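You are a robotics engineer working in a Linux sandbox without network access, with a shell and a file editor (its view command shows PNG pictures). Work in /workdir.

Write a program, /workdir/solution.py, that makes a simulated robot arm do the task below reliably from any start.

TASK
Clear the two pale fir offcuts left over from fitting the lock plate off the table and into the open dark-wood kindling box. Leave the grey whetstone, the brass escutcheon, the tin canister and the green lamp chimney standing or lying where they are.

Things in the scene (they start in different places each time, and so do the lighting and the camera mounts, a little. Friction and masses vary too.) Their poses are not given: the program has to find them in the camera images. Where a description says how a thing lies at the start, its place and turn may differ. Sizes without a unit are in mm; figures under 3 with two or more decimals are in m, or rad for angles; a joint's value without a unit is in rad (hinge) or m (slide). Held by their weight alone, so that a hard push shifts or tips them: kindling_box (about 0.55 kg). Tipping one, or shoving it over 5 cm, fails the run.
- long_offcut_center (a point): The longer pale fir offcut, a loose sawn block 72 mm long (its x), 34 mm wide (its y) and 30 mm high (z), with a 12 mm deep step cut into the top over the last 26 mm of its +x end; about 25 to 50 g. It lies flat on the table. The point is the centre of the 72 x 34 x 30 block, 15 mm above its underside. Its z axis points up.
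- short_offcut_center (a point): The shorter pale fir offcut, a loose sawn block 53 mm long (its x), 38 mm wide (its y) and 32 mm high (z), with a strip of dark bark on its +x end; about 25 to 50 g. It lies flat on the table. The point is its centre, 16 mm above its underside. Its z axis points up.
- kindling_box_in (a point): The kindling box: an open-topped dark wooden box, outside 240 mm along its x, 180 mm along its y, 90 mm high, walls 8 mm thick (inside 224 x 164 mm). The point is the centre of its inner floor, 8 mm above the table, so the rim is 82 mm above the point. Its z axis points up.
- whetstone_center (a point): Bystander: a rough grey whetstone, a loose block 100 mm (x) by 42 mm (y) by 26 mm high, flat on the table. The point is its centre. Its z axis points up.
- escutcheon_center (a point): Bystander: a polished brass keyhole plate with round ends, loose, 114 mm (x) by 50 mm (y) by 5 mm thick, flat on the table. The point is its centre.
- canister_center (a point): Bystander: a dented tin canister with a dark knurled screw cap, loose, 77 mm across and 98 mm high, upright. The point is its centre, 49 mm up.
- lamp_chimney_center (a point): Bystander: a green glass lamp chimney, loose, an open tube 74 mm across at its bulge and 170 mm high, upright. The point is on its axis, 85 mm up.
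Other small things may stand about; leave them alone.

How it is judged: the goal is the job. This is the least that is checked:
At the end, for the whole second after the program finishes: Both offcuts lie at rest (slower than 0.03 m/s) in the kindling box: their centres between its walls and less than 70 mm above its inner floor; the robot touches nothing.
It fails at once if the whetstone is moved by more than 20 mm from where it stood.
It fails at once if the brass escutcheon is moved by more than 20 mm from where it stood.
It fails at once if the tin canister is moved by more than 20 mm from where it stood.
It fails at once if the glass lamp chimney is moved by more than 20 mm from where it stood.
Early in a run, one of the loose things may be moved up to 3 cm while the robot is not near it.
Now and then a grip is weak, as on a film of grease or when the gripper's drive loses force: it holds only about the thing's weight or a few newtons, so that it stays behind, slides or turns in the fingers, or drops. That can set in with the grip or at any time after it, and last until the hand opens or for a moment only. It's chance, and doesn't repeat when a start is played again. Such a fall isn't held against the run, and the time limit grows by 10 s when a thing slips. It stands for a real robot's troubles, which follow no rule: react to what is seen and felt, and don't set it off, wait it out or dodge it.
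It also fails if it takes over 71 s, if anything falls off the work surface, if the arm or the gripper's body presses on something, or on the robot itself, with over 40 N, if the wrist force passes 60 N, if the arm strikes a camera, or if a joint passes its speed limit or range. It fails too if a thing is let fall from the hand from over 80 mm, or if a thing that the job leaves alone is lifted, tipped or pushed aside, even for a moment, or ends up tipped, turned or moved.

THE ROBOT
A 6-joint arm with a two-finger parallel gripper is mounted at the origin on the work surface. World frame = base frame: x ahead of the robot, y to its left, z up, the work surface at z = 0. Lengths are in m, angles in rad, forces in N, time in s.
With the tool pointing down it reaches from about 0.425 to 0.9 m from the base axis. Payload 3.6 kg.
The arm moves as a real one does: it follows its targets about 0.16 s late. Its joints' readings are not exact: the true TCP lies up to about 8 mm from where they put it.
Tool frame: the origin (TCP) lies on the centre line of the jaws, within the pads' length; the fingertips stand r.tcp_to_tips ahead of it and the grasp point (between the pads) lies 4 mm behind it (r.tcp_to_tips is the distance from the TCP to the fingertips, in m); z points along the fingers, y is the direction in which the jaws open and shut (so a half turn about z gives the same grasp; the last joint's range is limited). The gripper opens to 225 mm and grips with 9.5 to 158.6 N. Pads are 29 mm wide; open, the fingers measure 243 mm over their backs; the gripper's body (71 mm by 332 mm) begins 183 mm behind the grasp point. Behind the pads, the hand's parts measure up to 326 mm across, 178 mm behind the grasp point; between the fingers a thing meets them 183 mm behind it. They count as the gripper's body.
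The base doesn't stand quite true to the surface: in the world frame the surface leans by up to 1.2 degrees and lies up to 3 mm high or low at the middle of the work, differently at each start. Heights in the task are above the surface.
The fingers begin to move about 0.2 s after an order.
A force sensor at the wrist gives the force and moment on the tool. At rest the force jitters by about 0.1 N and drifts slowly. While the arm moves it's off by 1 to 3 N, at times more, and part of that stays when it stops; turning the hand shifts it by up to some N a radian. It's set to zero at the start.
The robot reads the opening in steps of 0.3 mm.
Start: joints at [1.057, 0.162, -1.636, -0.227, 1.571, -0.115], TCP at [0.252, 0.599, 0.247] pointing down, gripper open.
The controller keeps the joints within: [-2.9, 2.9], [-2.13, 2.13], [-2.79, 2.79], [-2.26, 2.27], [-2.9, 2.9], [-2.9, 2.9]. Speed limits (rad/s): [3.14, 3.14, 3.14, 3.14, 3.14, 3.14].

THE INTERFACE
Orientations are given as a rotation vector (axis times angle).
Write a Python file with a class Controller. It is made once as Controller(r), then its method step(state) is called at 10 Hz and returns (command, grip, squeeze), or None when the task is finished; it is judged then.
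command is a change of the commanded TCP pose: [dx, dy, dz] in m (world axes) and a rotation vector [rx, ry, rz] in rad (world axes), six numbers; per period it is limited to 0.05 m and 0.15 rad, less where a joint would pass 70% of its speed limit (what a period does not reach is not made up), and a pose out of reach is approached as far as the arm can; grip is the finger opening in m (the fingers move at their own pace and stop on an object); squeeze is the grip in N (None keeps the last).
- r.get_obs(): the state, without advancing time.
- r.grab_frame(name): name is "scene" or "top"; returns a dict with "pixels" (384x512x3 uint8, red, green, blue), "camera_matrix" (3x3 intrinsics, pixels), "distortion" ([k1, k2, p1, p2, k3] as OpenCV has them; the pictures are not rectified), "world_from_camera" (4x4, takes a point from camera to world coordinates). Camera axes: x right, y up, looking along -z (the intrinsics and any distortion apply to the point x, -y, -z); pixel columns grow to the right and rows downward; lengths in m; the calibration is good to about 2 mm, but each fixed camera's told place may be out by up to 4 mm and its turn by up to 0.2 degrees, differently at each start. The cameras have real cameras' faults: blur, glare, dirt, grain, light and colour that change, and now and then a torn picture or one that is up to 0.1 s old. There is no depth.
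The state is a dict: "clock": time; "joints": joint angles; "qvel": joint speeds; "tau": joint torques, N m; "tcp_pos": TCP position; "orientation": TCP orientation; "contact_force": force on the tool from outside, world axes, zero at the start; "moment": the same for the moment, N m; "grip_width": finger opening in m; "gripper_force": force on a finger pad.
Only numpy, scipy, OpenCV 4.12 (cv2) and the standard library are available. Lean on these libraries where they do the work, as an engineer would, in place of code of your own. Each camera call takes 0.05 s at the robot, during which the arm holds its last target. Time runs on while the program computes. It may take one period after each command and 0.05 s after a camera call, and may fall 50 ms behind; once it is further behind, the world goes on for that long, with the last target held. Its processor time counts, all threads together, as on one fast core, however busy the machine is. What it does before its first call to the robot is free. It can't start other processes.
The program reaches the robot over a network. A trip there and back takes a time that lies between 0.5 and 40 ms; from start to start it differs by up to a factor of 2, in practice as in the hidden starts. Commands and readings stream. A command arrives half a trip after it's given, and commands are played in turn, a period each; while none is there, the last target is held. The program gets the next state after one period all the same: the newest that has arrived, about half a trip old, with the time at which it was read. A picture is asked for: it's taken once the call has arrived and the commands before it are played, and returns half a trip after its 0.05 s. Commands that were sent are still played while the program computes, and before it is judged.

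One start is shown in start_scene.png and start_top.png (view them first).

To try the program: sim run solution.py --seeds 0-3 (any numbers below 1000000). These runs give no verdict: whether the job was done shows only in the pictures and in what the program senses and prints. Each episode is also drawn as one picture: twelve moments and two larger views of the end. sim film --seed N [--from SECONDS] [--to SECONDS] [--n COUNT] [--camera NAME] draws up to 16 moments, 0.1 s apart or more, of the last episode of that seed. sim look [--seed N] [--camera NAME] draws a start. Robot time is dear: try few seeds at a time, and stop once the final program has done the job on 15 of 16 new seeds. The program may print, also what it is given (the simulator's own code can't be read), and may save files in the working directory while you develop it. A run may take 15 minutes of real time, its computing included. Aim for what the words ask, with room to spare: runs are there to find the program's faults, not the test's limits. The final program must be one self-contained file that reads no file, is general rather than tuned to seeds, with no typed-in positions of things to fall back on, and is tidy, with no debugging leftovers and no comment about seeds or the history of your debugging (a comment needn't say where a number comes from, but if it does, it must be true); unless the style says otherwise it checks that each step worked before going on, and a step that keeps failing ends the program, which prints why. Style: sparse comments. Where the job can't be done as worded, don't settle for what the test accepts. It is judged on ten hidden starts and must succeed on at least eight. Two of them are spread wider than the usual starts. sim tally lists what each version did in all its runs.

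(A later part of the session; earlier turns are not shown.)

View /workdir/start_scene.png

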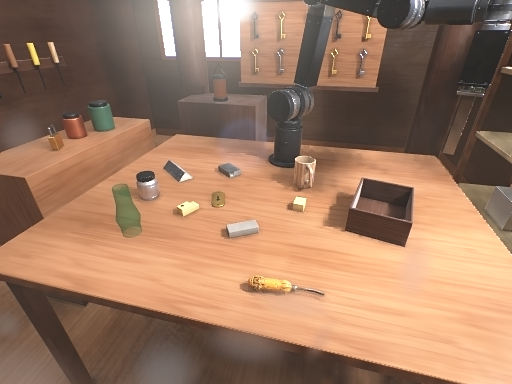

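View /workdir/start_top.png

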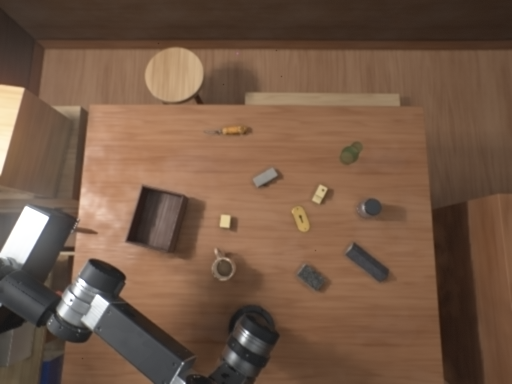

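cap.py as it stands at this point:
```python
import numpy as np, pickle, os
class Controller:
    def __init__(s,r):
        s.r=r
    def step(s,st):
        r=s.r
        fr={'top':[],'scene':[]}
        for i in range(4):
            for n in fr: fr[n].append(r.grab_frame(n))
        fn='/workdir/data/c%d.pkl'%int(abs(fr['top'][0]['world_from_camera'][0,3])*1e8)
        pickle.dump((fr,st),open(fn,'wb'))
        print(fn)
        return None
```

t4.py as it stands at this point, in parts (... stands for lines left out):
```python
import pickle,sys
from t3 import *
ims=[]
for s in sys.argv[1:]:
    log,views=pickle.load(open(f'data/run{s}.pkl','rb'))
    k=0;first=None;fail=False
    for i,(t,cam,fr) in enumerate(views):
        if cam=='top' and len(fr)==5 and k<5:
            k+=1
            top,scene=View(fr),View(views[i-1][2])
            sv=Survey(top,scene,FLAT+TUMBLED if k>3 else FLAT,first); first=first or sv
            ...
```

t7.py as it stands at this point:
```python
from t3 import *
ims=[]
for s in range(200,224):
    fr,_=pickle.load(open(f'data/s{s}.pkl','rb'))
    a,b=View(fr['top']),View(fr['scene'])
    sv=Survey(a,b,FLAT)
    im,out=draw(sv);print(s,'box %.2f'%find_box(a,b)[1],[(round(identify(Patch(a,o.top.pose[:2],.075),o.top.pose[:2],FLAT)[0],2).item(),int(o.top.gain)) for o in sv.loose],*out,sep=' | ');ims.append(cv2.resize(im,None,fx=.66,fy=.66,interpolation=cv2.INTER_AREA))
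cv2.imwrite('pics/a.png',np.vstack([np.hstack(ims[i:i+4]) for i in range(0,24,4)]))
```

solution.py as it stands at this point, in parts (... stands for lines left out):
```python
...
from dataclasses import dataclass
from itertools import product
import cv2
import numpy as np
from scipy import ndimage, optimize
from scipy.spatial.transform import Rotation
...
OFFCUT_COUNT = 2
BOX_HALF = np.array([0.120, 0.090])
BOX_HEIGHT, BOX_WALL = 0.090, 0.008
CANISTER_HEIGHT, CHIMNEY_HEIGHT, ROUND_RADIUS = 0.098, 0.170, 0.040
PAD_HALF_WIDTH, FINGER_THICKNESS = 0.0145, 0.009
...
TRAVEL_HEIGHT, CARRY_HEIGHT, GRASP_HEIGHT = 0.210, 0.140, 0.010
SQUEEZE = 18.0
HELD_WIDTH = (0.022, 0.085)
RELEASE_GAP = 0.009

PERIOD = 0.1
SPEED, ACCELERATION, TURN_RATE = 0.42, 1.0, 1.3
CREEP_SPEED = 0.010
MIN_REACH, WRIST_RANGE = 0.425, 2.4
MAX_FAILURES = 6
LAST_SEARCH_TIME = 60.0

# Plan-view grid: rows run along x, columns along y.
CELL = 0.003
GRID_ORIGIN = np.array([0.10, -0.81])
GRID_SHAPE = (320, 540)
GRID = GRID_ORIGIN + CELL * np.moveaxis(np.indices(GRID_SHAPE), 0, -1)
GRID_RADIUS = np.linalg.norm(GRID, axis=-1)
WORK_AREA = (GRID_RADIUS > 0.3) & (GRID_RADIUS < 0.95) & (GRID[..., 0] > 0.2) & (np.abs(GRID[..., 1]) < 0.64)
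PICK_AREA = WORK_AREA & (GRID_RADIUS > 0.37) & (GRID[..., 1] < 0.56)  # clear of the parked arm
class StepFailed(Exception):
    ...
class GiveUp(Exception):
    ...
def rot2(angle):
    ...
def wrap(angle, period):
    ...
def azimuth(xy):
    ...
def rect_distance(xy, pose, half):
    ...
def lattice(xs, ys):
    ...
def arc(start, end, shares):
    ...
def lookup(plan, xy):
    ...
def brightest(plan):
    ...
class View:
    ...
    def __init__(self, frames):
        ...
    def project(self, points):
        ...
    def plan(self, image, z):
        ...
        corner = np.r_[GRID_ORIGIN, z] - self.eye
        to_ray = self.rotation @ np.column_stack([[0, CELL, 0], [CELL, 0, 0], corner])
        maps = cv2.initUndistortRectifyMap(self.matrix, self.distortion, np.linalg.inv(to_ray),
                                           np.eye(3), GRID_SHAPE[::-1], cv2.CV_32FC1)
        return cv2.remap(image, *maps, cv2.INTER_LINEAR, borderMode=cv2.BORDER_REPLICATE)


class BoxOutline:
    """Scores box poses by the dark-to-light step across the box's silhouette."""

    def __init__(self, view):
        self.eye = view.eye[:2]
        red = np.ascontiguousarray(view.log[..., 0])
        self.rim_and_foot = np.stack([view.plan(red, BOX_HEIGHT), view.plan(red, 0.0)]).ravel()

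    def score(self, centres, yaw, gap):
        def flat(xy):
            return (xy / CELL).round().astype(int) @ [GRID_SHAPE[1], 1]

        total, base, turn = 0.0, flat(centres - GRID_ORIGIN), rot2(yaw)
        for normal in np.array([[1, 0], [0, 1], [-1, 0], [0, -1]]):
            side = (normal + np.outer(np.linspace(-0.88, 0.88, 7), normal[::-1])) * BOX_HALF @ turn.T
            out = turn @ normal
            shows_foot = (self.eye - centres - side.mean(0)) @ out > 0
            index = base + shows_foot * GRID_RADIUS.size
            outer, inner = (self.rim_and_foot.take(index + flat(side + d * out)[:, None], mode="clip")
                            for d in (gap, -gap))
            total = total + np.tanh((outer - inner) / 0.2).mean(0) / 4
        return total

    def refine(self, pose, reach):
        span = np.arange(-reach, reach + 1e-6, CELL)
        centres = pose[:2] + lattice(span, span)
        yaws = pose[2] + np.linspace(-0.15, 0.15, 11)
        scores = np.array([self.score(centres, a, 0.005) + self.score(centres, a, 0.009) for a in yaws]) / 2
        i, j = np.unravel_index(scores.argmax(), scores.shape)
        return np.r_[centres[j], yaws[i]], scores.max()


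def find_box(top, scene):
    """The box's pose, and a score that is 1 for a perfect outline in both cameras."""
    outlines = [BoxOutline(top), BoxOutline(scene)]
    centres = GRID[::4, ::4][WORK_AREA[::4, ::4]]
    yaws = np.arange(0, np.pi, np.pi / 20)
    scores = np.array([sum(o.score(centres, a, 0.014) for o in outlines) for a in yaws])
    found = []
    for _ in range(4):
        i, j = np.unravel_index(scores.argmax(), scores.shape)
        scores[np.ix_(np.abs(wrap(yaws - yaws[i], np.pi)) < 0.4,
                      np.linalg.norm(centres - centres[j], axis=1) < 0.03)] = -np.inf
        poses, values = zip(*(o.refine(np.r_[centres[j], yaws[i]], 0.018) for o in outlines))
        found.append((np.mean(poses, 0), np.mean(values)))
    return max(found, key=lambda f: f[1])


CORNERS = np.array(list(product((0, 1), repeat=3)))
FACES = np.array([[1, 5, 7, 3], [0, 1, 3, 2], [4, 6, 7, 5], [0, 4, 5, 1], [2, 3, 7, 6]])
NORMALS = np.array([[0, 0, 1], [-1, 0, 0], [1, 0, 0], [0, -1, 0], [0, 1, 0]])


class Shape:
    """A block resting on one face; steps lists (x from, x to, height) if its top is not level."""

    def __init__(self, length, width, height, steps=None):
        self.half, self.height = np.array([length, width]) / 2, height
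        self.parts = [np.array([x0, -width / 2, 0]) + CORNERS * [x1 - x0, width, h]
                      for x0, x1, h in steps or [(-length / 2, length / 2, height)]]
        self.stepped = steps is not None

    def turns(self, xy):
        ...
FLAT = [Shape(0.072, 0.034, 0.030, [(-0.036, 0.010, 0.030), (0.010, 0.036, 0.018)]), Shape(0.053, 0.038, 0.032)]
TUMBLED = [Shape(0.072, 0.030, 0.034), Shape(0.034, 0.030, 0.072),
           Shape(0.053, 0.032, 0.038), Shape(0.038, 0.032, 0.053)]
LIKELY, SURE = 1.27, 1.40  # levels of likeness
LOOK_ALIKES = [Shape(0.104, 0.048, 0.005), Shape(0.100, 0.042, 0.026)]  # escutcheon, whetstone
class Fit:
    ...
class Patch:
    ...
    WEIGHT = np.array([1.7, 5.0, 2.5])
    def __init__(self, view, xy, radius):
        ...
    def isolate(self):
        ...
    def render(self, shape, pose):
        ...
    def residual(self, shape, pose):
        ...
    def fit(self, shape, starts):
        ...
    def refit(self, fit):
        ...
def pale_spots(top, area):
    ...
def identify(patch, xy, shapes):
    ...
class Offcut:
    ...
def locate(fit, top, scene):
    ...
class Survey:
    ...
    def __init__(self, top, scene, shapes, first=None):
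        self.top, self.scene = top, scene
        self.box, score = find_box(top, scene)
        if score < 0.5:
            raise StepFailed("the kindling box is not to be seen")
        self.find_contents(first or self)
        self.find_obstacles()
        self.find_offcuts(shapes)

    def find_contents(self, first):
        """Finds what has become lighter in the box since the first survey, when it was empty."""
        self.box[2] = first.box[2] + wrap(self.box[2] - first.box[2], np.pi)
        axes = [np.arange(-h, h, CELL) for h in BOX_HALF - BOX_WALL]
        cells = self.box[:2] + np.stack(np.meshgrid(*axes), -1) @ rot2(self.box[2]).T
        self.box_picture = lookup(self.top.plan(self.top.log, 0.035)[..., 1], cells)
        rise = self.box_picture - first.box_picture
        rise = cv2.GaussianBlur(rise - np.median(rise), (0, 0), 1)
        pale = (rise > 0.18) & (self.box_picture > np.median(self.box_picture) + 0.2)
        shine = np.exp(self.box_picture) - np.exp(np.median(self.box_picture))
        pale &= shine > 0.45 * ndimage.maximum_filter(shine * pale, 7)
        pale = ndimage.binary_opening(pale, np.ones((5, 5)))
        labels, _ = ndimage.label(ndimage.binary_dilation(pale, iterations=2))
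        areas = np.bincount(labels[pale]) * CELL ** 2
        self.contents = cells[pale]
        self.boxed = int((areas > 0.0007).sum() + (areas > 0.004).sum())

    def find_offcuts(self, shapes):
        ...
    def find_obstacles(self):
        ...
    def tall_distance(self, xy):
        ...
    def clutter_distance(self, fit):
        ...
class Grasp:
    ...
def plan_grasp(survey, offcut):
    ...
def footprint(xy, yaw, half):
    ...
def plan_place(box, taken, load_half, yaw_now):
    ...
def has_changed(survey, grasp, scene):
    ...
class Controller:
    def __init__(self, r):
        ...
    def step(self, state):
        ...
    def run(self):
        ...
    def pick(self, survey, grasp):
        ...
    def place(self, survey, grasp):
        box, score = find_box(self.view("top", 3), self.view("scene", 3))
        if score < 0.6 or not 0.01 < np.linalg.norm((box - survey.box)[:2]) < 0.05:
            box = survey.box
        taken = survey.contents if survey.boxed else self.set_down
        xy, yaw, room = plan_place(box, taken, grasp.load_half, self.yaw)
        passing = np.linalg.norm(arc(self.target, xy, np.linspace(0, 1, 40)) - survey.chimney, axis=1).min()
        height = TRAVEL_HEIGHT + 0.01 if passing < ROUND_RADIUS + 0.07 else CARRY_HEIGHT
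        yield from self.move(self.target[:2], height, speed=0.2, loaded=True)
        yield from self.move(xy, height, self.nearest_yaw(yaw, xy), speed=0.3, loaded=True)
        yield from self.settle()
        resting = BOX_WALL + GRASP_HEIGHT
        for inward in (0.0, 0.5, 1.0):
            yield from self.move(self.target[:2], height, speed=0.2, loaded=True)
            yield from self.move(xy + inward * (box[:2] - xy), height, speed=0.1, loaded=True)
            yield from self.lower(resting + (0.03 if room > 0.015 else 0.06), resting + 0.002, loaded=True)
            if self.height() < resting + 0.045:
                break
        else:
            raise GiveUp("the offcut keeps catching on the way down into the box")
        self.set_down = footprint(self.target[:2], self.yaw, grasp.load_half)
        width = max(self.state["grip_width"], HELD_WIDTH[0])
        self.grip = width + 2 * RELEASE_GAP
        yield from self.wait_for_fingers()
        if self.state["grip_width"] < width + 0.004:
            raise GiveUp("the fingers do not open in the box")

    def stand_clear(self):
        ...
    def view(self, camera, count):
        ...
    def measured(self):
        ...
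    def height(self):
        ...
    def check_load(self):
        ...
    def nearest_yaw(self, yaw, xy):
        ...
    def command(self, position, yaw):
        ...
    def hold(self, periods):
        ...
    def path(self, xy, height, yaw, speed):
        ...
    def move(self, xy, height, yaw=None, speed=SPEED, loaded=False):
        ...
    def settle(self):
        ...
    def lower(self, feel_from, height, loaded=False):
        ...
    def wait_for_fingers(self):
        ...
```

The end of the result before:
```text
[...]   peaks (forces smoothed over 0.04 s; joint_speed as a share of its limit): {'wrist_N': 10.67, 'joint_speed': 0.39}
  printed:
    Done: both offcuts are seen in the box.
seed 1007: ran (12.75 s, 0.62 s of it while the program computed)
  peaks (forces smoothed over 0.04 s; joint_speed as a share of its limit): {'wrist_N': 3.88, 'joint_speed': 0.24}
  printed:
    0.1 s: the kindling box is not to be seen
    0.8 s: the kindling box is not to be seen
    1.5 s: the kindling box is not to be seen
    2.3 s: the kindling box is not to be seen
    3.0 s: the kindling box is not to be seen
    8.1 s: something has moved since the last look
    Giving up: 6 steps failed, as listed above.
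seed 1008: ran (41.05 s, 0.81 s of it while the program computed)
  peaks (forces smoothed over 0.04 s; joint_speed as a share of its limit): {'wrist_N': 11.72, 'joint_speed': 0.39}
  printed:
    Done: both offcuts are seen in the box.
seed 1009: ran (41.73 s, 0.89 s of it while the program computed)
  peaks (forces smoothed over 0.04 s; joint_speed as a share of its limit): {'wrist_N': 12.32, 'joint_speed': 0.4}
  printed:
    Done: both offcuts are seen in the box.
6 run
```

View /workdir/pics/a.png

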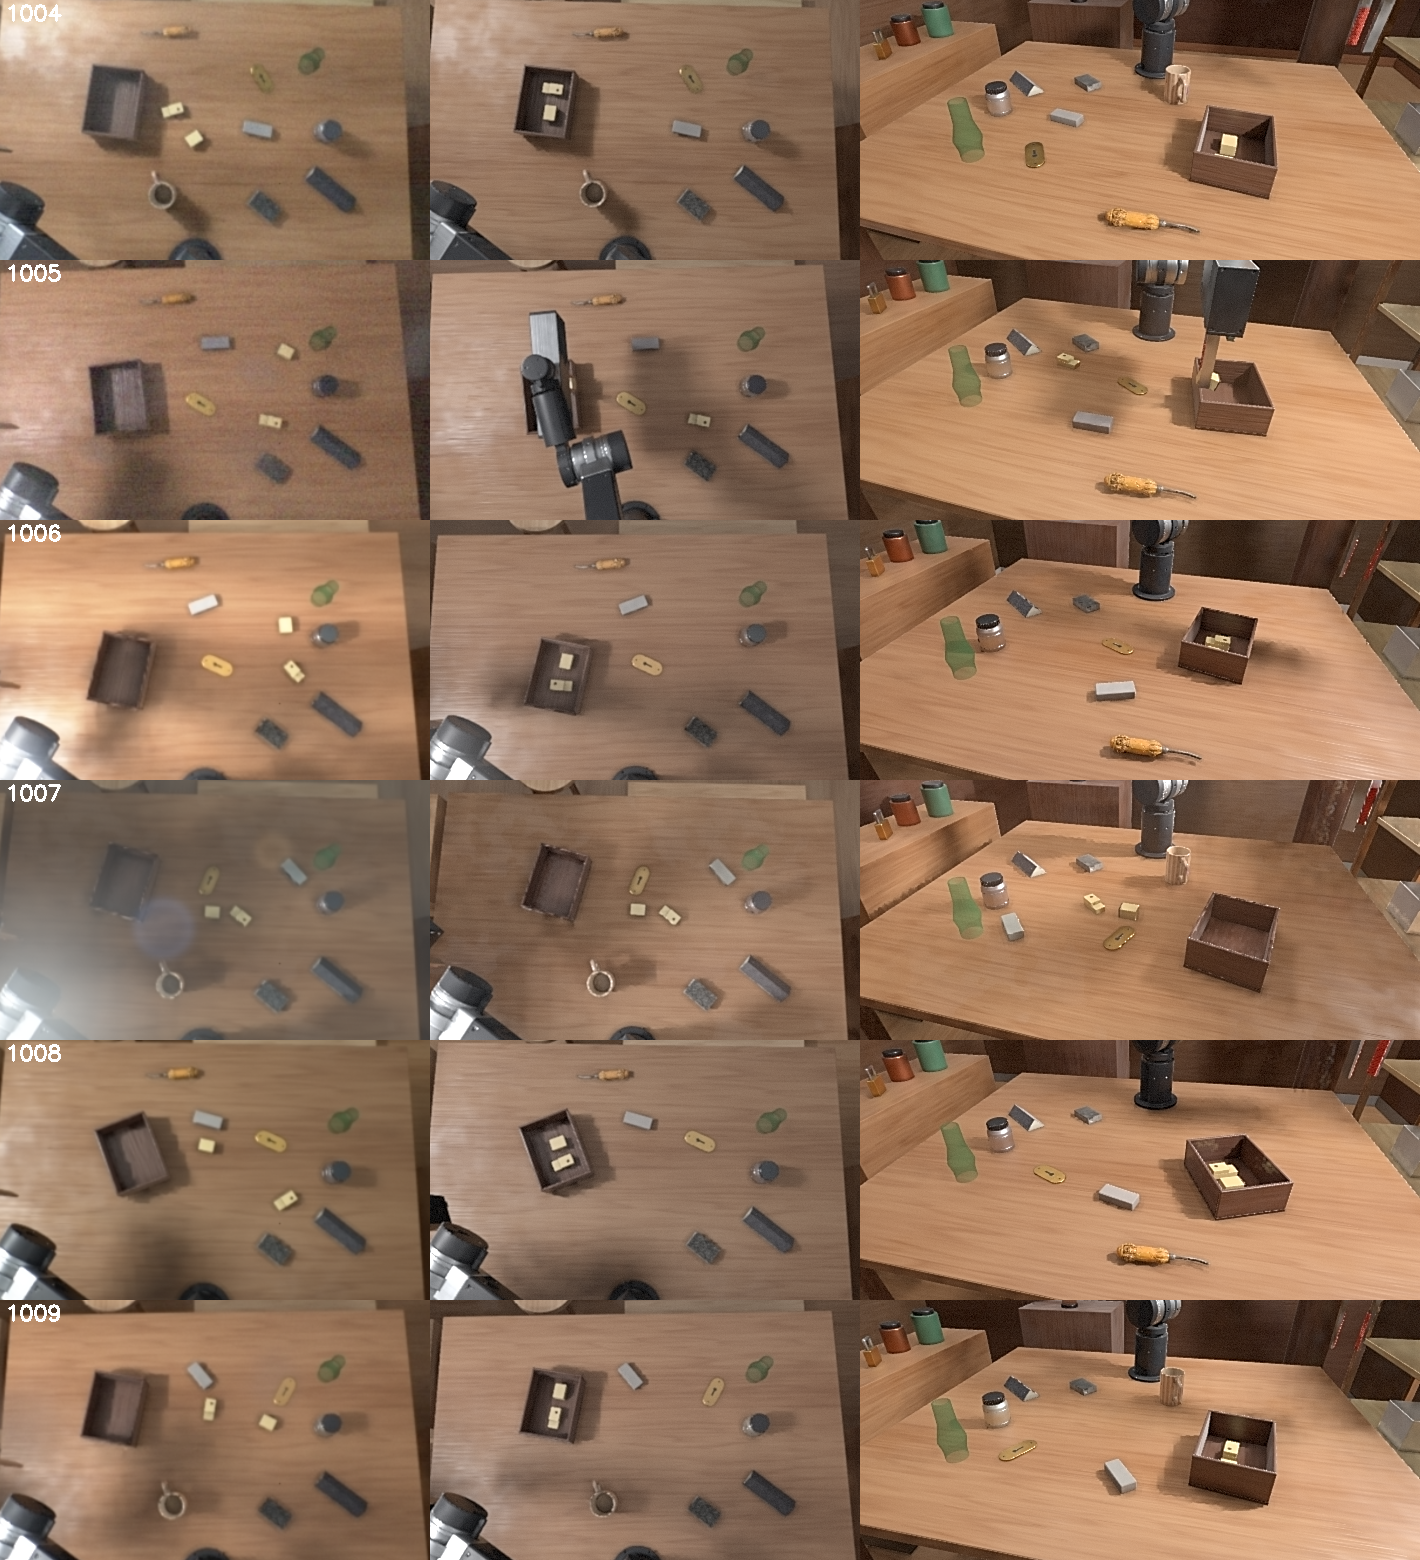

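```bash
cd /workdir; cat > cap2.py <<'E'
import numpy as np, pickle
class Controller:
    def __init__(s,r): s.r=r; s.v=[]; s.k=0
    def step(s,st):
        if s.k%20==0:
            for n,c in (('scene',4),('top',5)): s.v.append((st['clock'],n,[s.r.grab_frame(n) for _ in range(c)]))
        s.k+=1
        if s.k<=60: return np.zeros(6),.225,None
        fn='/workdir/data/c%d.pkl'%int(abs(s.v[0][2][0]['world_from_camera'][0,3])*1e8)
        pickle.dump(([],s.v),open(fn,'wb'));print(fn)
E
sim run cap2.py --seeds 1005,1007 > o.txt; awk '/^seed/{s=$2;sub(":","",s)} /pkl/{print "mv "$1" data/run"s".pkl"}' o.txt | sh
cat > t9.py <<'E'
import pickle,sys
from solution import *
def drawbox(im,v,pose,k,col):
    c=np.array([[1,1],[1,-1],[-1,-1],[-1,1]])*BOX_HALF@rot2(pose[2]).T+pose[:2]
    for z in (0,BOX_HEIGHT):
        p=(v.project(np.c_[c,np.full(4,z)])+.5)*k-.5
        cv2.polylines(im,[(p*16).astype(np.int32)],True,col,1,cv2.LINE_AA,4)
if __name__=='__main__':
  rows=[]
  for s in (1005,1007):
    v=pickle.load(open(f'data/run{s}.pkl','rb'))[1]
    for i in range(0,8,2):
        scene,top=View(v[i][2]),View(v[i+1][2]);box=find_box(top,scene);print(s,box)
        for w in (top,scene):
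            k=3;im=cv2.resize((np.exp(w.log)-8).clip(0,255).astype(np.uint8)[:,:,::-1],None,fx=k,fy=k,interpolation=cv2.INTER_CUBIC)
            drawbox(im,w,box[0],k,(0,255,0));rows.append(cv2.getRectSubPix(im,(440,400),tuple(w.project(np.r_[box[0][:2],.04])[0]*k)))
  cv2.imwrite('pics/a.png',np.vstack([np.hstack(rows[i:i+4]) for i in range(0,len(rows),4)]))
E
python3 t9.py
```

View /workdir/pics/a.png

```text
1005 (array([0.454     , 0.2715    , 0.09707963]), np.float32(0.7427541))
1005 (array([0.454     , 0.2715    , 0.09707963]), np.float32(0.74456626))
1005 (array([0.454     , 0.2715    , 0.09707963]), np.float32(0.74576426))
1005 (array([0.4555    , 0.2715    , 0.15707963]), np.float32(0.73727083))
1007 (array([0.595     , 0.276     , 2.88743339]), np.float32(0.49623182))
1007 (array([0.595     , 0.276     , 2.88743339]), np.float32(0.49926382))
1007 (array([0.595     , 0.276     , 2.88743339]), np.float32(0.49863616))
1007 (array([0.595     , 0.276     , 2.88743339]), np.float32(0.4970038))
```

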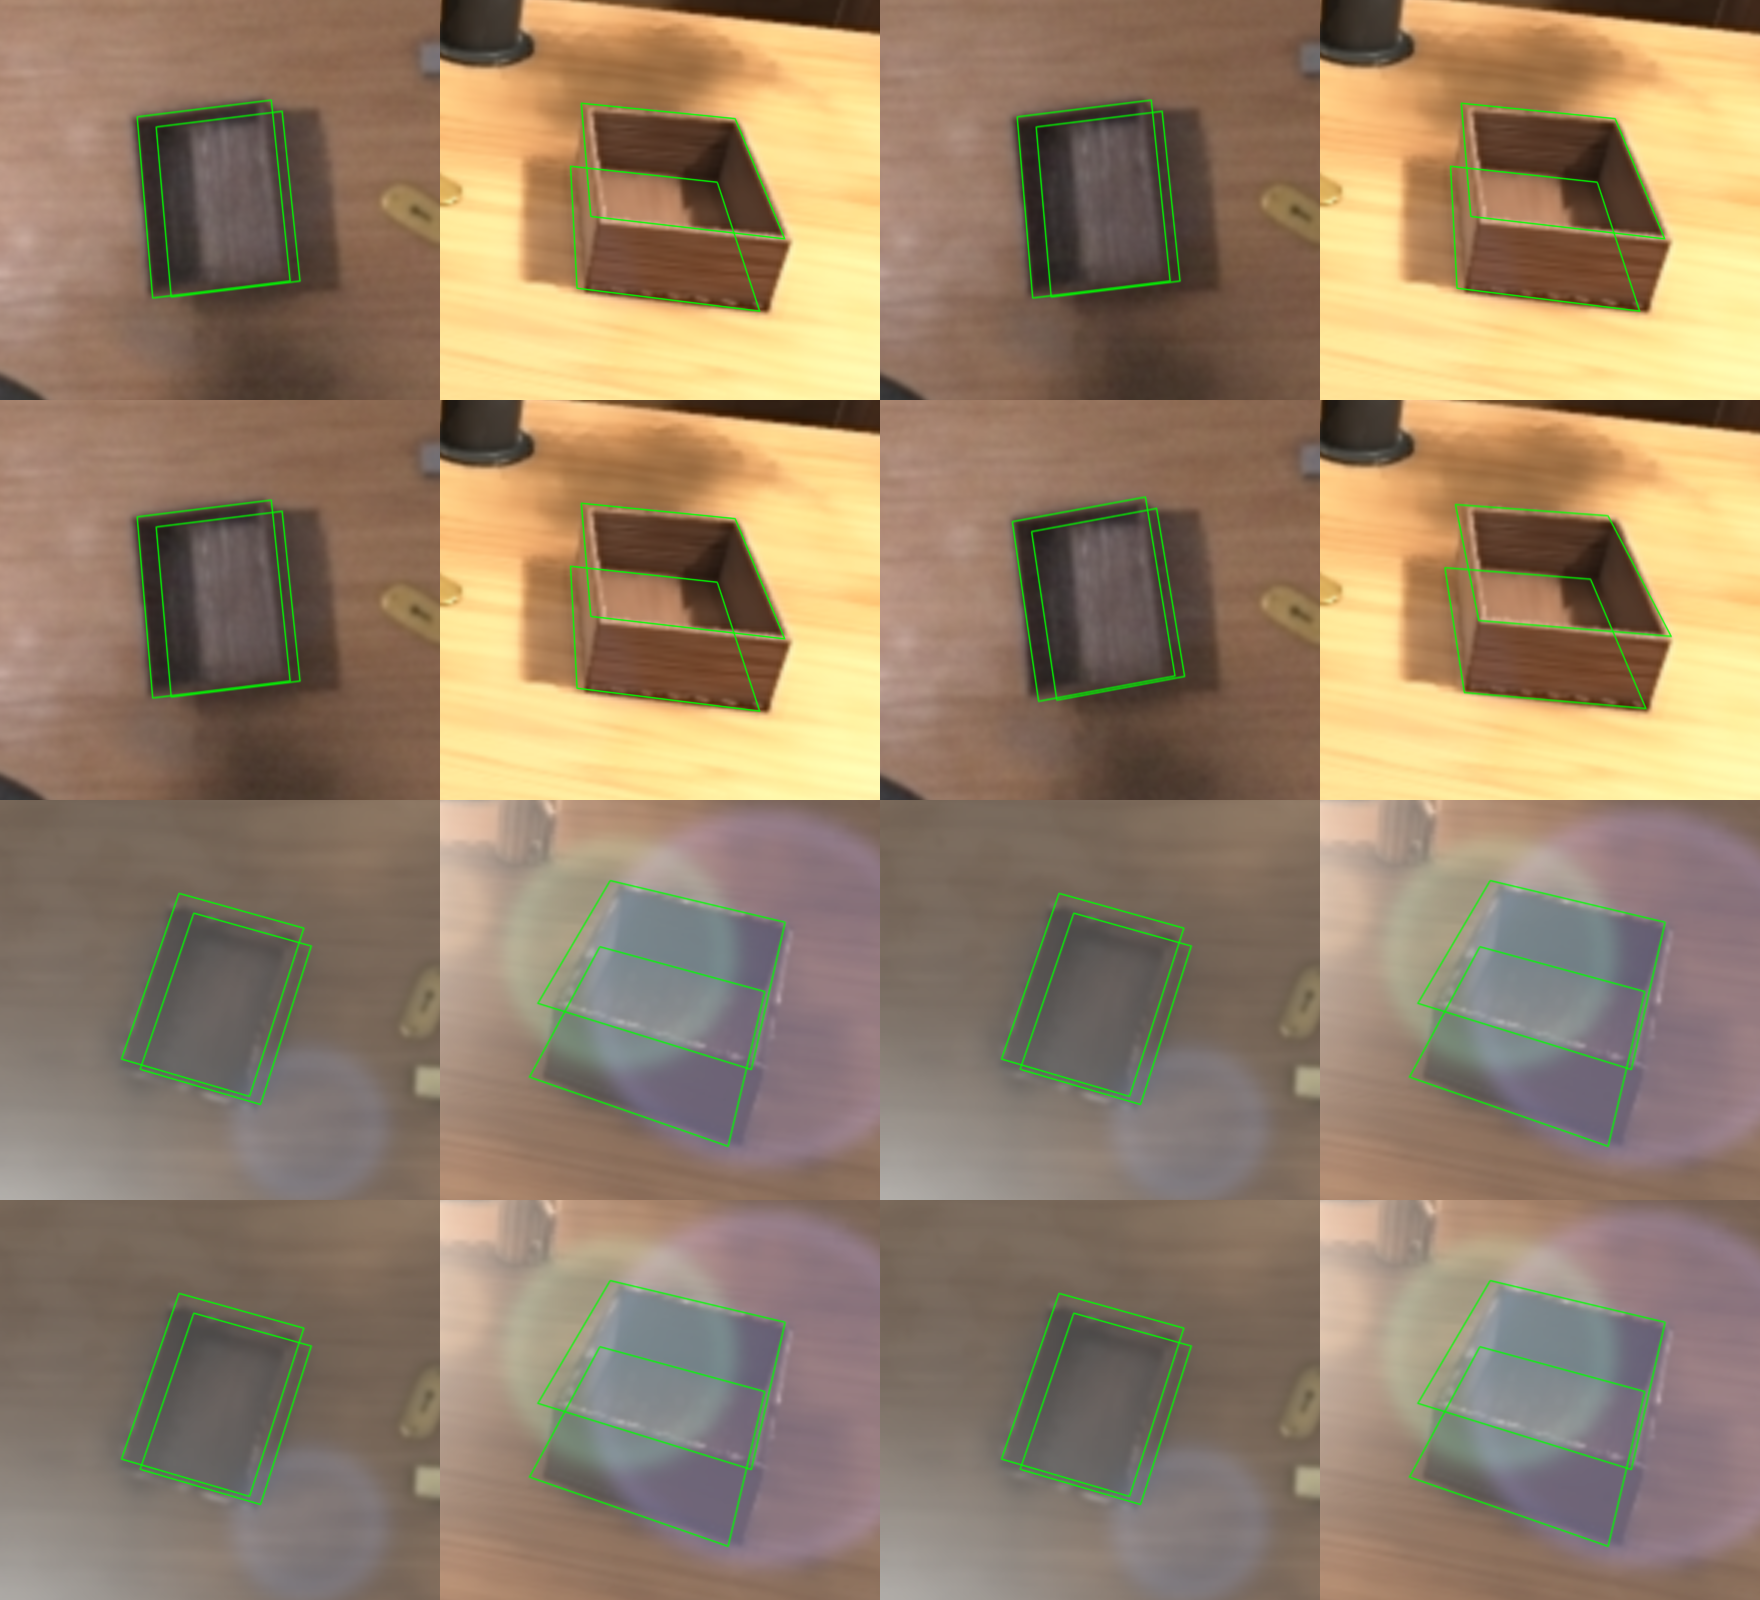

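```bash
cd /workdir; cat > bx.py <<'E'
import pickle,glob,sys
from solution import *
from multiprocessing import Pool
class B2(BoxOutline):
    def __init__(s,view,mode):
        super().__init__(view); s.mode=mode
        if mode.get('norm'):
            p=s.rim_and_foot.reshape(2,*GRID_SHAPE)
        s.k=mode.get('k',.2)
    def score(self, centres, yaw, gap):
        def flat(xy): return (xy / CELL).round().astype(int) @ [GRID_SHAPE[1], 1]
        m=self.mode;tk=lambda i,o:self.rim_and_foot.take(i+flat(o)[:,None],mode='clip')
        total, base, turn = 0.0, flat(centres - GRID_ORIGIN), rot2(yaw)
        for normal in np.array([[1, 0], [0, 1], [-1, 0], [0, -1]]):
            side = (normal + np.outer(np.linspace(-0.9, 0.9, m.get('n',7)), normal[::-1])) * BOX_HALF @ turn.T
            out = turn @ normal
            shows_foot = (self.eye - centres - side.mean(0)) @ out > 0
            index = base + shows_foot * GRID_RADIUS.size
            t=np.tanh((tk(index,side+gap*out)-tk(index,side-(gap+m.get('in',0))*out))/self.k).mean(0)
            if m.get('rim') and gap<.012:
                mid=side-.004*out
                c=tk(base,mid);a=tk(base,mid+(gap+.002)*out);b=tk(base,mid-(gap+.002)*out)
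                if m['type']==0: e=np.tanh((c-np.minimum(a,b))/self.k).mean(0)
                elif m['type']==1: e=np.tanh((c-b)/self.k).mean(0)
                else: e=np.tanh(np.maximum(c-a,c-b).mean(0)*0+np.maximum((c-a).mean(0),(c-b).mean(0))/self.k)
                t=(t+m['rim']*e)/(1+m['rim'])
            total=total+t/4
        return total
MODES=[{},{'k':.1},{'k':.1,'in':.004},{'k':.1,'rim':1,'type':0},{'k':.1,'rim':1,'type':1},{'k':.1,'rim':1,'type':2},{'k':.1,'rim':.5,'type':2,'in':.004},{'k':.06,'rim':1,'type':2,'in':.004,'n':11}]
def looks(fn):
    d=pickle.load(open(fn,'rb'))
    if 'run' not in fn: return [(d[0]['top'],d[0]['scene'],0)]
    v=d[1]
    return [(fr,(v[i-1] if v[0][1]=='scene' and len(fr)==5 else v[i+1])[2],t) for i,(t,c,fr) in enumerate(v) if c=='top'][:5]
def one(fn):
    out=[]
    for a,b,t in looks(fn):
        A,B=View(a),View(b);true=find_box(A,B)[0];row=[]
        for m in MODES:
            o=[B2(A,m),B2(B,m)]
            f=lambda p:(lambda r:(np.mean([x[1] for x in r]),r[0][0]-r[1][0]))([x.refine(p,.018) for x in o])
            st,d=f(true)
            alt=max(f(true+np.r_[rot2(true[2])@[u,v],np.pi/2])[0] for u in(-.03,.03) for v in(-.03,.03))
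            row.append((st,st-alt,np.linalg.norm(d[:2]),abs(d[2])))
        out.append((fn,t,len(a),np.array(row)))
    return out
if __name__=='__main__':
    res=sum(Pool(4).map(one,sorted(glob.glob('data/s*.pkl')+glob.glob('data/run*.pkl'))),[])
    X=np.array([r[3] for r in res]);np.set_printoptions(precision=3,suppress=True,linewidth=200)
    print(len(X))
    for i,m in enumerate(MODES): print(m,'\n  score',np.percentile(X[:,i,0],[0,5,50]),'margin',np.percentile(X[:,i,1],[0,5,50]),'d',np.percentile(X[:,i,2],[50,95,100]),np.percentile(X[:,i,3],[50,95,100]))
    for j in np.argsort(X[:,0,1])[:10]: print(res[j][:3],X[j,:,1])
E
OPENBLAS_NUM_THREADS=1 python3 bx.py
```

```text
131
{} 
  score [0.494 0.681 0.813] margin [0.049 0.111 0.265] d [0.015 0.022 0.03 ] [0.06 0.09 0.15]
{'k': 0.1} 
  score [0.728 0.789 0.915] margin [0.045 0.149 0.281] d [0.015 0.024 0.031] [0.03  0.105 0.15 ]
{'k': 0.1, 'in': 0.004} 
  score [0.768 0.823 0.937] margin [-0.001  0.129  0.265] d [0.018 0.027 0.032] [0.03 0.12 0.18]
{'k': 0.1, 'rim': 1, 'type': 0} 
  score [0.664 0.718 0.856] margin [0.054 0.152 0.271] d [0.009 0.018 0.026] [0.03  0.075 0.09 ]
{'k': 0.1, 'rim': 1, 'type': 1} 
  score [0.589 0.623 0.734] margin [0.007 0.039 0.183] d [0.009 0.019 0.028] [0.03 0.09 0.15]
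{'k': 0.1, 'rim': 1, 'type': 2} 
  score [0.687 0.761 0.899] margin [0.079 0.117 0.259] d [0.011 0.021 0.027] [0.06 0.15 0.21]
{'k': 0.1, 'rim': 0.5, 'type': 2, 'in': 0.004} 
  score [0.752 0.774 0.906] margin [0.023 0.083 0.252] d [0.013 0.024 0.032] [0.06 0.18 0.24]
{'k': 0.06, 'rim': 1, 'type': 2, 'in': 0.004, 'n': 11} 
  score [0.824 0.86  0.951] margin [0.017 0.089 0.227] d [0.013 0.022 0.032] [0.06 0.18 0.24]
('data/run9.pkl', 37.0, 3) [ 0.049  0.045 -0.001  0.054  0.026  0.08   0.023  0.029]
('data/run1005.pkl', 2.5583, 5) [0.054 0.104 0.107 0.162 0.008 0.115 0.073 0.091]
('data/run1005.pkl', 7.7083, 5) [0.063 0.104 0.111 0.165 0.024 0.117 0.083 0.116]
('data/run1005.pkl', 5.1333, 5) [0.07  0.116 0.115 0.171 0.029 0.124 0.08  0.101]
('data/run1005.pkl', 0.0, 5) [0.07  0.13  0.123 0.17  0.018 0.119 0.082 0.103]
('data/s213.pkl', 0, 4) [0.103 0.152 0.127 0.119 0.045 0.12  0.105 0.13 ]
('data/run103.pkl', 40.0583, 3) [0.109 0.124 0.13  0.178 0.042 0.079 0.043 0.017]
('data/s5.pkl', 0, 4) [0.113 0.165 0.115 0.151 0.1   0.122 0.117 0.138]
('data/run17.pkl', 11.0083, 3) [0.116 0.146 0.146 0.192 0.105 0.156 0.136 0.172]
('data/run17.pkl', 39.9833, 5) [0.141 0.167 0.172 0.17  0.159 0.136 0.146 0.133]
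```

```bash
cd /workdir; python3 - <<'E'
s=open('solution.py').read()
def rep(a,b):
    global s
    assert s.count(a)==1,a
    s=s.replace(a,b)
a=s.index('class BoxOutline');b=s.index('CORNERS =')
s=s[:a]+'''class BoxOutline:
    """Scores box poses, up to 1, by the box's dark silhouette and its lighter rim."""

    def __init__(self, view):
        self.eye = view.eye[:2]
        red = np.ascontiguousarray(view.log[..., 0])
        self.rim_and_foot = np.stack([view.plan(red, BOX_HEIGHT), view.plan(red, 0.0)]).ravel()

    def score(self, centres, yaw, gap, with_rim=True):
        def flat(xy):
            return (xy / CELL).round().astype(int) @ [GRID_SHAPE[1], 1]

        def sample(index, offsets):
            return self.rim_and_foot.take(index + flat(offsets)[:, None], mode="clip")

        steps, base, turn = [], flat(centres - GRID_ORIGIN), rot2(yaw)
        for normal in np.array([[1, 0], [0, 1], [-1, 0], [0, -1]]):
            side = (normal + np.outer(np.linspace(-0.9, 0.9, 7), normal[::-1])) * BOX_HALF @ turn.T
            out = turn @ normal
            shows_foot = (self.eye - centres - side.mean(0)) @ out > 0
            index = base + shows_foot * GRID_RADIUS.size
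            steps.append(sample(index, side + gap * out) - sample(index, side - gap * out))
            if with_rim:
                inner, rim, outer = (sample(base, side + (k * (gap + 0.002) - BOX_WALL / 2) * out) for k in (-1, 0, 1))
                steps.append(rim - np.minimum(inner, outer))
        return np.tanh(np.vstack(steps) / 0.1).mean(0)

    def refine(self, pose):
        span = np.arange(-6, 7) * CELL
        centres = pose[:2] + lattice(span, span)
        yaws = pose[2] + np.linspace(-0.12, 0.12, 9)
        scores = np.array([self.score(centres, a, 0.005) + self.score(centres, a, 0.009) for a in yaws]) / 2
        i, j = np.unravel_index(scores.argmax(), scores.shape)
        return np.r_[centres[j], yaws[i]], scores.max()


def find_box(top, scene, last=None):
    """The box's pose and score, searched for near its last pose if there is one."""
    outlines = [BoxOutline(top), BoxOutline(scene)]
    if last is None:
        centres, yaws = GRID[::4, ::4][WORK_AREA[::4, ::4]], np.arange(0, np.pi, np.pi / 20)
        scores = np.array([sum(o.score(centres, a, 0.014, with_rim=False) for o in outlines) for a in yaws])
    else:
        span = np.linspace(-0.036, 0.036, 13)
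        centres, yaws = last[:2] + lattice(span, span), last[2] + np.array([-0.1, 0, 0.1])
        scores = np.array([sum(o.score(centres, a, 0.009) for o in outlines) for a in yaws])
    found = []
    for _ in range(6 if last is None else 1):
        i, j = np.unravel_index(scores.argmax(), scores.shape)
        scores[np.ix_(np.abs(wrap(yaws - yaws[i], np.pi)) < 0.3,
                      np.linalg.norm(centres - centres[j], axis=1) < 0.025)] = -np.inf
        poses, values = zip(*(o.refine(np.r_[centres[j], yaws[i]]) for o in outlines))
        found.append((np.mean(poses, 0), np.mean(values)))
    return max(found, key=lambda f: f[1])


'''+s[b:]
rep('''        self.box, score = find_box(top, scene)
        if score < 0.5:''','''        self.box, score = find_box(top, scene, first.box if first else None)
        if score < MIN_BOX_SCORE:''')
rep('''        self.box[2] = first.box[2] + wrap(self.box[2] - first.box[2], np.pi)
''','')
rep('LAST_SEARCH_TIME = 60.0\n','LAST_SEARCH_TIME = 60.0\nMIN_BOX_SCORE = 0.45\n')
rep('''        box, score = find_box(self.view("top", 3), self.view("scene", 3))
        if score < 0.6 or not 0.01 < np.linalg.norm((box - survey.box)[:2]) < 0.05:
            box = survey.box
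''','''        box = survey.box
        if not survey.boxed:
            seen, score = find_box(self.view("top", 3), self.view("scene", 3), box)
            if score > MIN_BOX_SCORE and np.linalg.norm((seen - box)[:2]) > 0.01:
                box = seen
''')
rep('''            yield from self.lower(resting + (0.03 if room > 0.015 else 0.06), resting + 0.002, loaded=True)
''','''            yield from self.lower(feel_from, resting + 0.002, loaded=True)
''')
rep('''        resting = BOX_WALL + GRASP_HEIGHT
''','''        resting = BOX_WALL + GRASP_HEIGHT
        feel_from = resting + 0.03 if room > 0.015 else BOX_HEIGHT + 0.012
''')
open('solution.py','w').write(s)
E
cat > t10.py <<'E'
from bx import looks
from t9 import *
import glob,time
from multiprocessing import Pool
def one(fn):
    out=[];first=None
    for a,b,t in looks(fn):
        A,B=View(a),View(b);t0=time.process_time();p,sc=find_box(A,B,first);dt=time.process_time()-t0
        if first is None:
            first=p;ims=[]
            for w in (A,B):
                k=2;im=cv2.resize((np.exp(w.log)-8).clip(0,255).astype(np.uint8)[:,:,::-1],None,fx=k,fy=k,interpolation=cv2.INTER_CUBIC)
                drawbox(im,w,p,k,(0,255,0));ims.append(cv2.getRectSubPix(im,(170 if w is A else 230,190),tuple(w.project(np.r_[p[:2],.04])[0]*k)))
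        out.append('%.2f(%.1fs) d=%.0f,%.2f'%(sc,dt,1e3*np.linalg.norm((p-first)[:2]),p[2]-first[2]))
    return fn[5:-4]+' '+' | '.join(out),np.hstack(ims)
if __name__=='__main__':
    r=Pool(4).map(one,sorted(glob.glob('data/s*.pkl'))+glob.glob('data/run100[0-37].pkl')+glob.glob('data/run1005.pkl')+glob.glob('data/run10[0-3].pkl')+[f for f in glob.glob('data/run*.pkl') if 'run100' not in f and f[8:11] not in('101','102','103')])
    print('\n'.join(x[0] for x in r if x[0][0]=='r'));print(sorted(x[0].split()[1][:4] for x in r if x[0][0]=='s')[:6])
    ims=[x[1] for x in r][:55]
    cv2.imwrite('pics/a.png',np.vstack([np.hstack(ims[i:i+5]) for i in range(0,55,5)]))
    for fn in('data/run1007.pkl','data/run1005.pkl'):
      for a,b,t in looks(fn):
        sv=Survey(View(a),View(b),FLAT);print(fn,t,sv.canister,sv.chimney,[(o.centre.round(3),round(identify(Patch(sv.top,o.top.pose[:2],.075),o.top.pose[:2],FLAT)[0],2).item(),int(o.top.gain),o.scene and round(o.scene.quality,2).item(),plan_grasp(sv,o).clearance.round(3).item()) for o in sv.loose])
E
OPENBLAS_NUM_THREADS=1 python3 t10.py
```

View /workdir/pics/a.png

```text
run1007 0.66(0.2s) d=0,0.00 | 0.66(0.0s) d=3,0.00 | 0.65(0.0s) d=3,0.00 | 0.65(0.0s) d=3,0.00
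run1005 0.82(0.2s) d=0,0.00 | 0.83(0.0s) d=2,0.01 | 0.82(0.0s) d=2,0.01 | 0.82(0.0s) d=2,0.00
run100 0.87(0.3s) d=0,0.00 | 0.96(0.0s) d=5,0.02 | 0.87(0.0s) d=2,0.00 | 0.93(0.0s) d=2,0.02 | 0.82(0.0s) d=5,0.02
run101 0.86(0.2s) d=0,0.00 | 0.82(0.0s) d=2,0.01 | 0.82(0.0s) d=0,0.01 | 0.82(0.0s) d=2,-0.01 | 0.84(0.0s) d=0,0.00
run103 0.87(0.2s) d=0,0.00 | 0.87(0.0s) d=2,0.00 | 0.88(0.0s) d=2,0.00 | 0.86(0.0s) d=2,0.00 | 0.83(0.0s) d=3,0.00
run102 0.88(0.4s) d=0,0.00 | 0.86(0.1s) d=0,0.00 | 0.89(0.0s) d=2,0.00 | 0.85(0.0s) d=2,0.00 | 0.91(0.0s) d=2,0.01
run4 0.81(0.4s) d=0,0.00 | 0.81(0.1s) d=0,0.00 | 0.81(0.1s) d=0,0.00 | 0.80(0.0s) d=0,0.00 | 0.80(0.0s) d=0,0.00
run16 0.89(0.4s) d=0,0.00 | 0.89(0.1s) d=2,-0.01 | 0.89(0.1s) d=2,0.00 | 0.89(0.1s) d=2,-0.01 | 0.90(0.1s) d=7,-0.04
run7 0.86(0.4s) d=0,0.00 | 0.83(0.1s) d=6,0.04 | 0.83(0.0s) d=9,0.04 | 0.83(0.0s) d=2,0.01 | 0.83(0.0s) d=9,0.04
run202 0.86(0.2s) d=0,0.00 | 0.83(0.0s) d=3,-0.02 | 0.88(0.0s) d=8,-0.03 | 0.84(0.0s) d=3,0.00 | 0.86(0.0s) d=4,0.00
run15 0.87(0.2s) d=0,0.00 | 0.89(0.0s) d=2,0.01 | 0.88(0.0s) d=2,0.01 | 0.90(0.0s) d=2,0.01 | 0.88(0.0s) d=2,0.01
run11 0.83(0.2s) d=0,0.00 | 0.83(0.0s) d=2,-0.02 | 0.78(0.0s) d=3,-0.02 | 0.83(0.0s) d=2,-0.02 | 0.84(0.0s) d=2,-0.02
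run17 0.75(0.2s) d=0,0.00 | 0.77(0.0s) d=23,0.03 | 0.73(0.0s) d=25,0.00 | 0.77(0.0s) d=25,0.00 | 0.75(0.0s) d=26,0.00
run21 0.93(0.2s) d=0,0.00 | 0.92(0.0s) d=2,0.00 | 0.94(0.0s) d=2,-0.01 | 0.94(0.0s) d=2,-0.01 | 0.95(0.0s) d=3,-0.01
run10 0.88(0.4s) d=0,0.00 | 0.82(0.1s) d=1,0.00 | 0.87(0.1s) d=0,0.00 | 0.88(0.0s) d=0,0.00 | 0.88(0.0s) d=5,0.00
run204 0.89(0.2s) d=0,0.00 | 0.85(0.0s) d=3,-0.02 | 0.85(0.0s) d=3,-0.02 | 0.85(0.0s) d=3,-0.02 | 0.72(0.0s) d=7,0.00
run9 0.98(0.2s) d=0,0.00 | 0.98(0.0s) d=2,0.00 | 0.98(0.0s) d=2,0.00 | 0.98(0.0s) d=2,0.00 | 0.76(0.0s) d=0,-0.04
['0.75', '0.75', '0.76', '0.76', '0.78', '0.79']
data/run1007.pkl 0.0 [ 0.523 -0.426] [ 0.697 -0.429] [(array([ 0.494, -0.023, -0.003]), 1.54, 64, 0.83, 0.023), (array([ 0.483, -0.124, -0.003]), 1.52, 75, 0.75, 0.043)]
data/run1007.pkl 2.5667 [ 0.523 -0.426] [ 0.697 -0.429] [(array([ 0.494, -0.023, -0.003]), 1.54, 64, 0.82, 0.026), (array([ 0.483, -0.125, -0.003]), 1.52, 76, 0.75, 0.043)]
data/run1007.pkl 5.1417 [ 0.523 -0.426] [ 0.697 -0.429] [(array([ 0.494, -0.023, -0.003]), 1.54, 63, 0.83, 0.026), (array([ 0.483, -0.124, -0.003]), 1.52, 75, 0.75, 0.043)]
data/run1007.pkl 7.7167 [ 0.523 -0.426] [ 0.697 -0.429] [(array([ 0.494, -0.023, -0.003]), 1.54, 63, 0.82, 0.022), (array([ 0.483, -0.124, -0.003]), 1.52, 76, 0.76, 0.043)]
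data/run1005.pkl 0.0 [ 0.478 -0.42 ] [ 0.646 -0.432] [(array([ 0.366, -0.242, -0.002]), 1.51, 117, 0.87, 0.066), (array([ 0.614, -0.306, -0.003]), 1.51, 85, 0.87, 0.051)]
data/run1005.pkl 2.5583 [ 0.481 -0.42 ] [ 0.646 -0.432] [(array([ 0.614, -0.306, -0.003]), 1.51, 87, 0.87, 0.05), (array([ 0.366, -0.243, -0.002]), 1.51, 117, 0.87, 0.06)]
data/run1005.pkl 5.1333 [ 0.481 -0.42 ] [ 0.646 -0.432] [(array([ 0.366, -0.243, -0.002]), 1.51, 115, 0.87, 0.061), (array([ 0.613, -0.306, -0.003]), 1.51, 82, 0.87, 0.051)]
data/run1005.pkl 7.7083 [ 0.475 -0.423] [ 0.646 -0.432] [(array([ 0.614, -0.306, -0.003]), 1.51, 86, 0.87, 0.05), (array([ 0.366, -0.243, -0.002]), 1.51, 120, 0.87, 0.064)]
```

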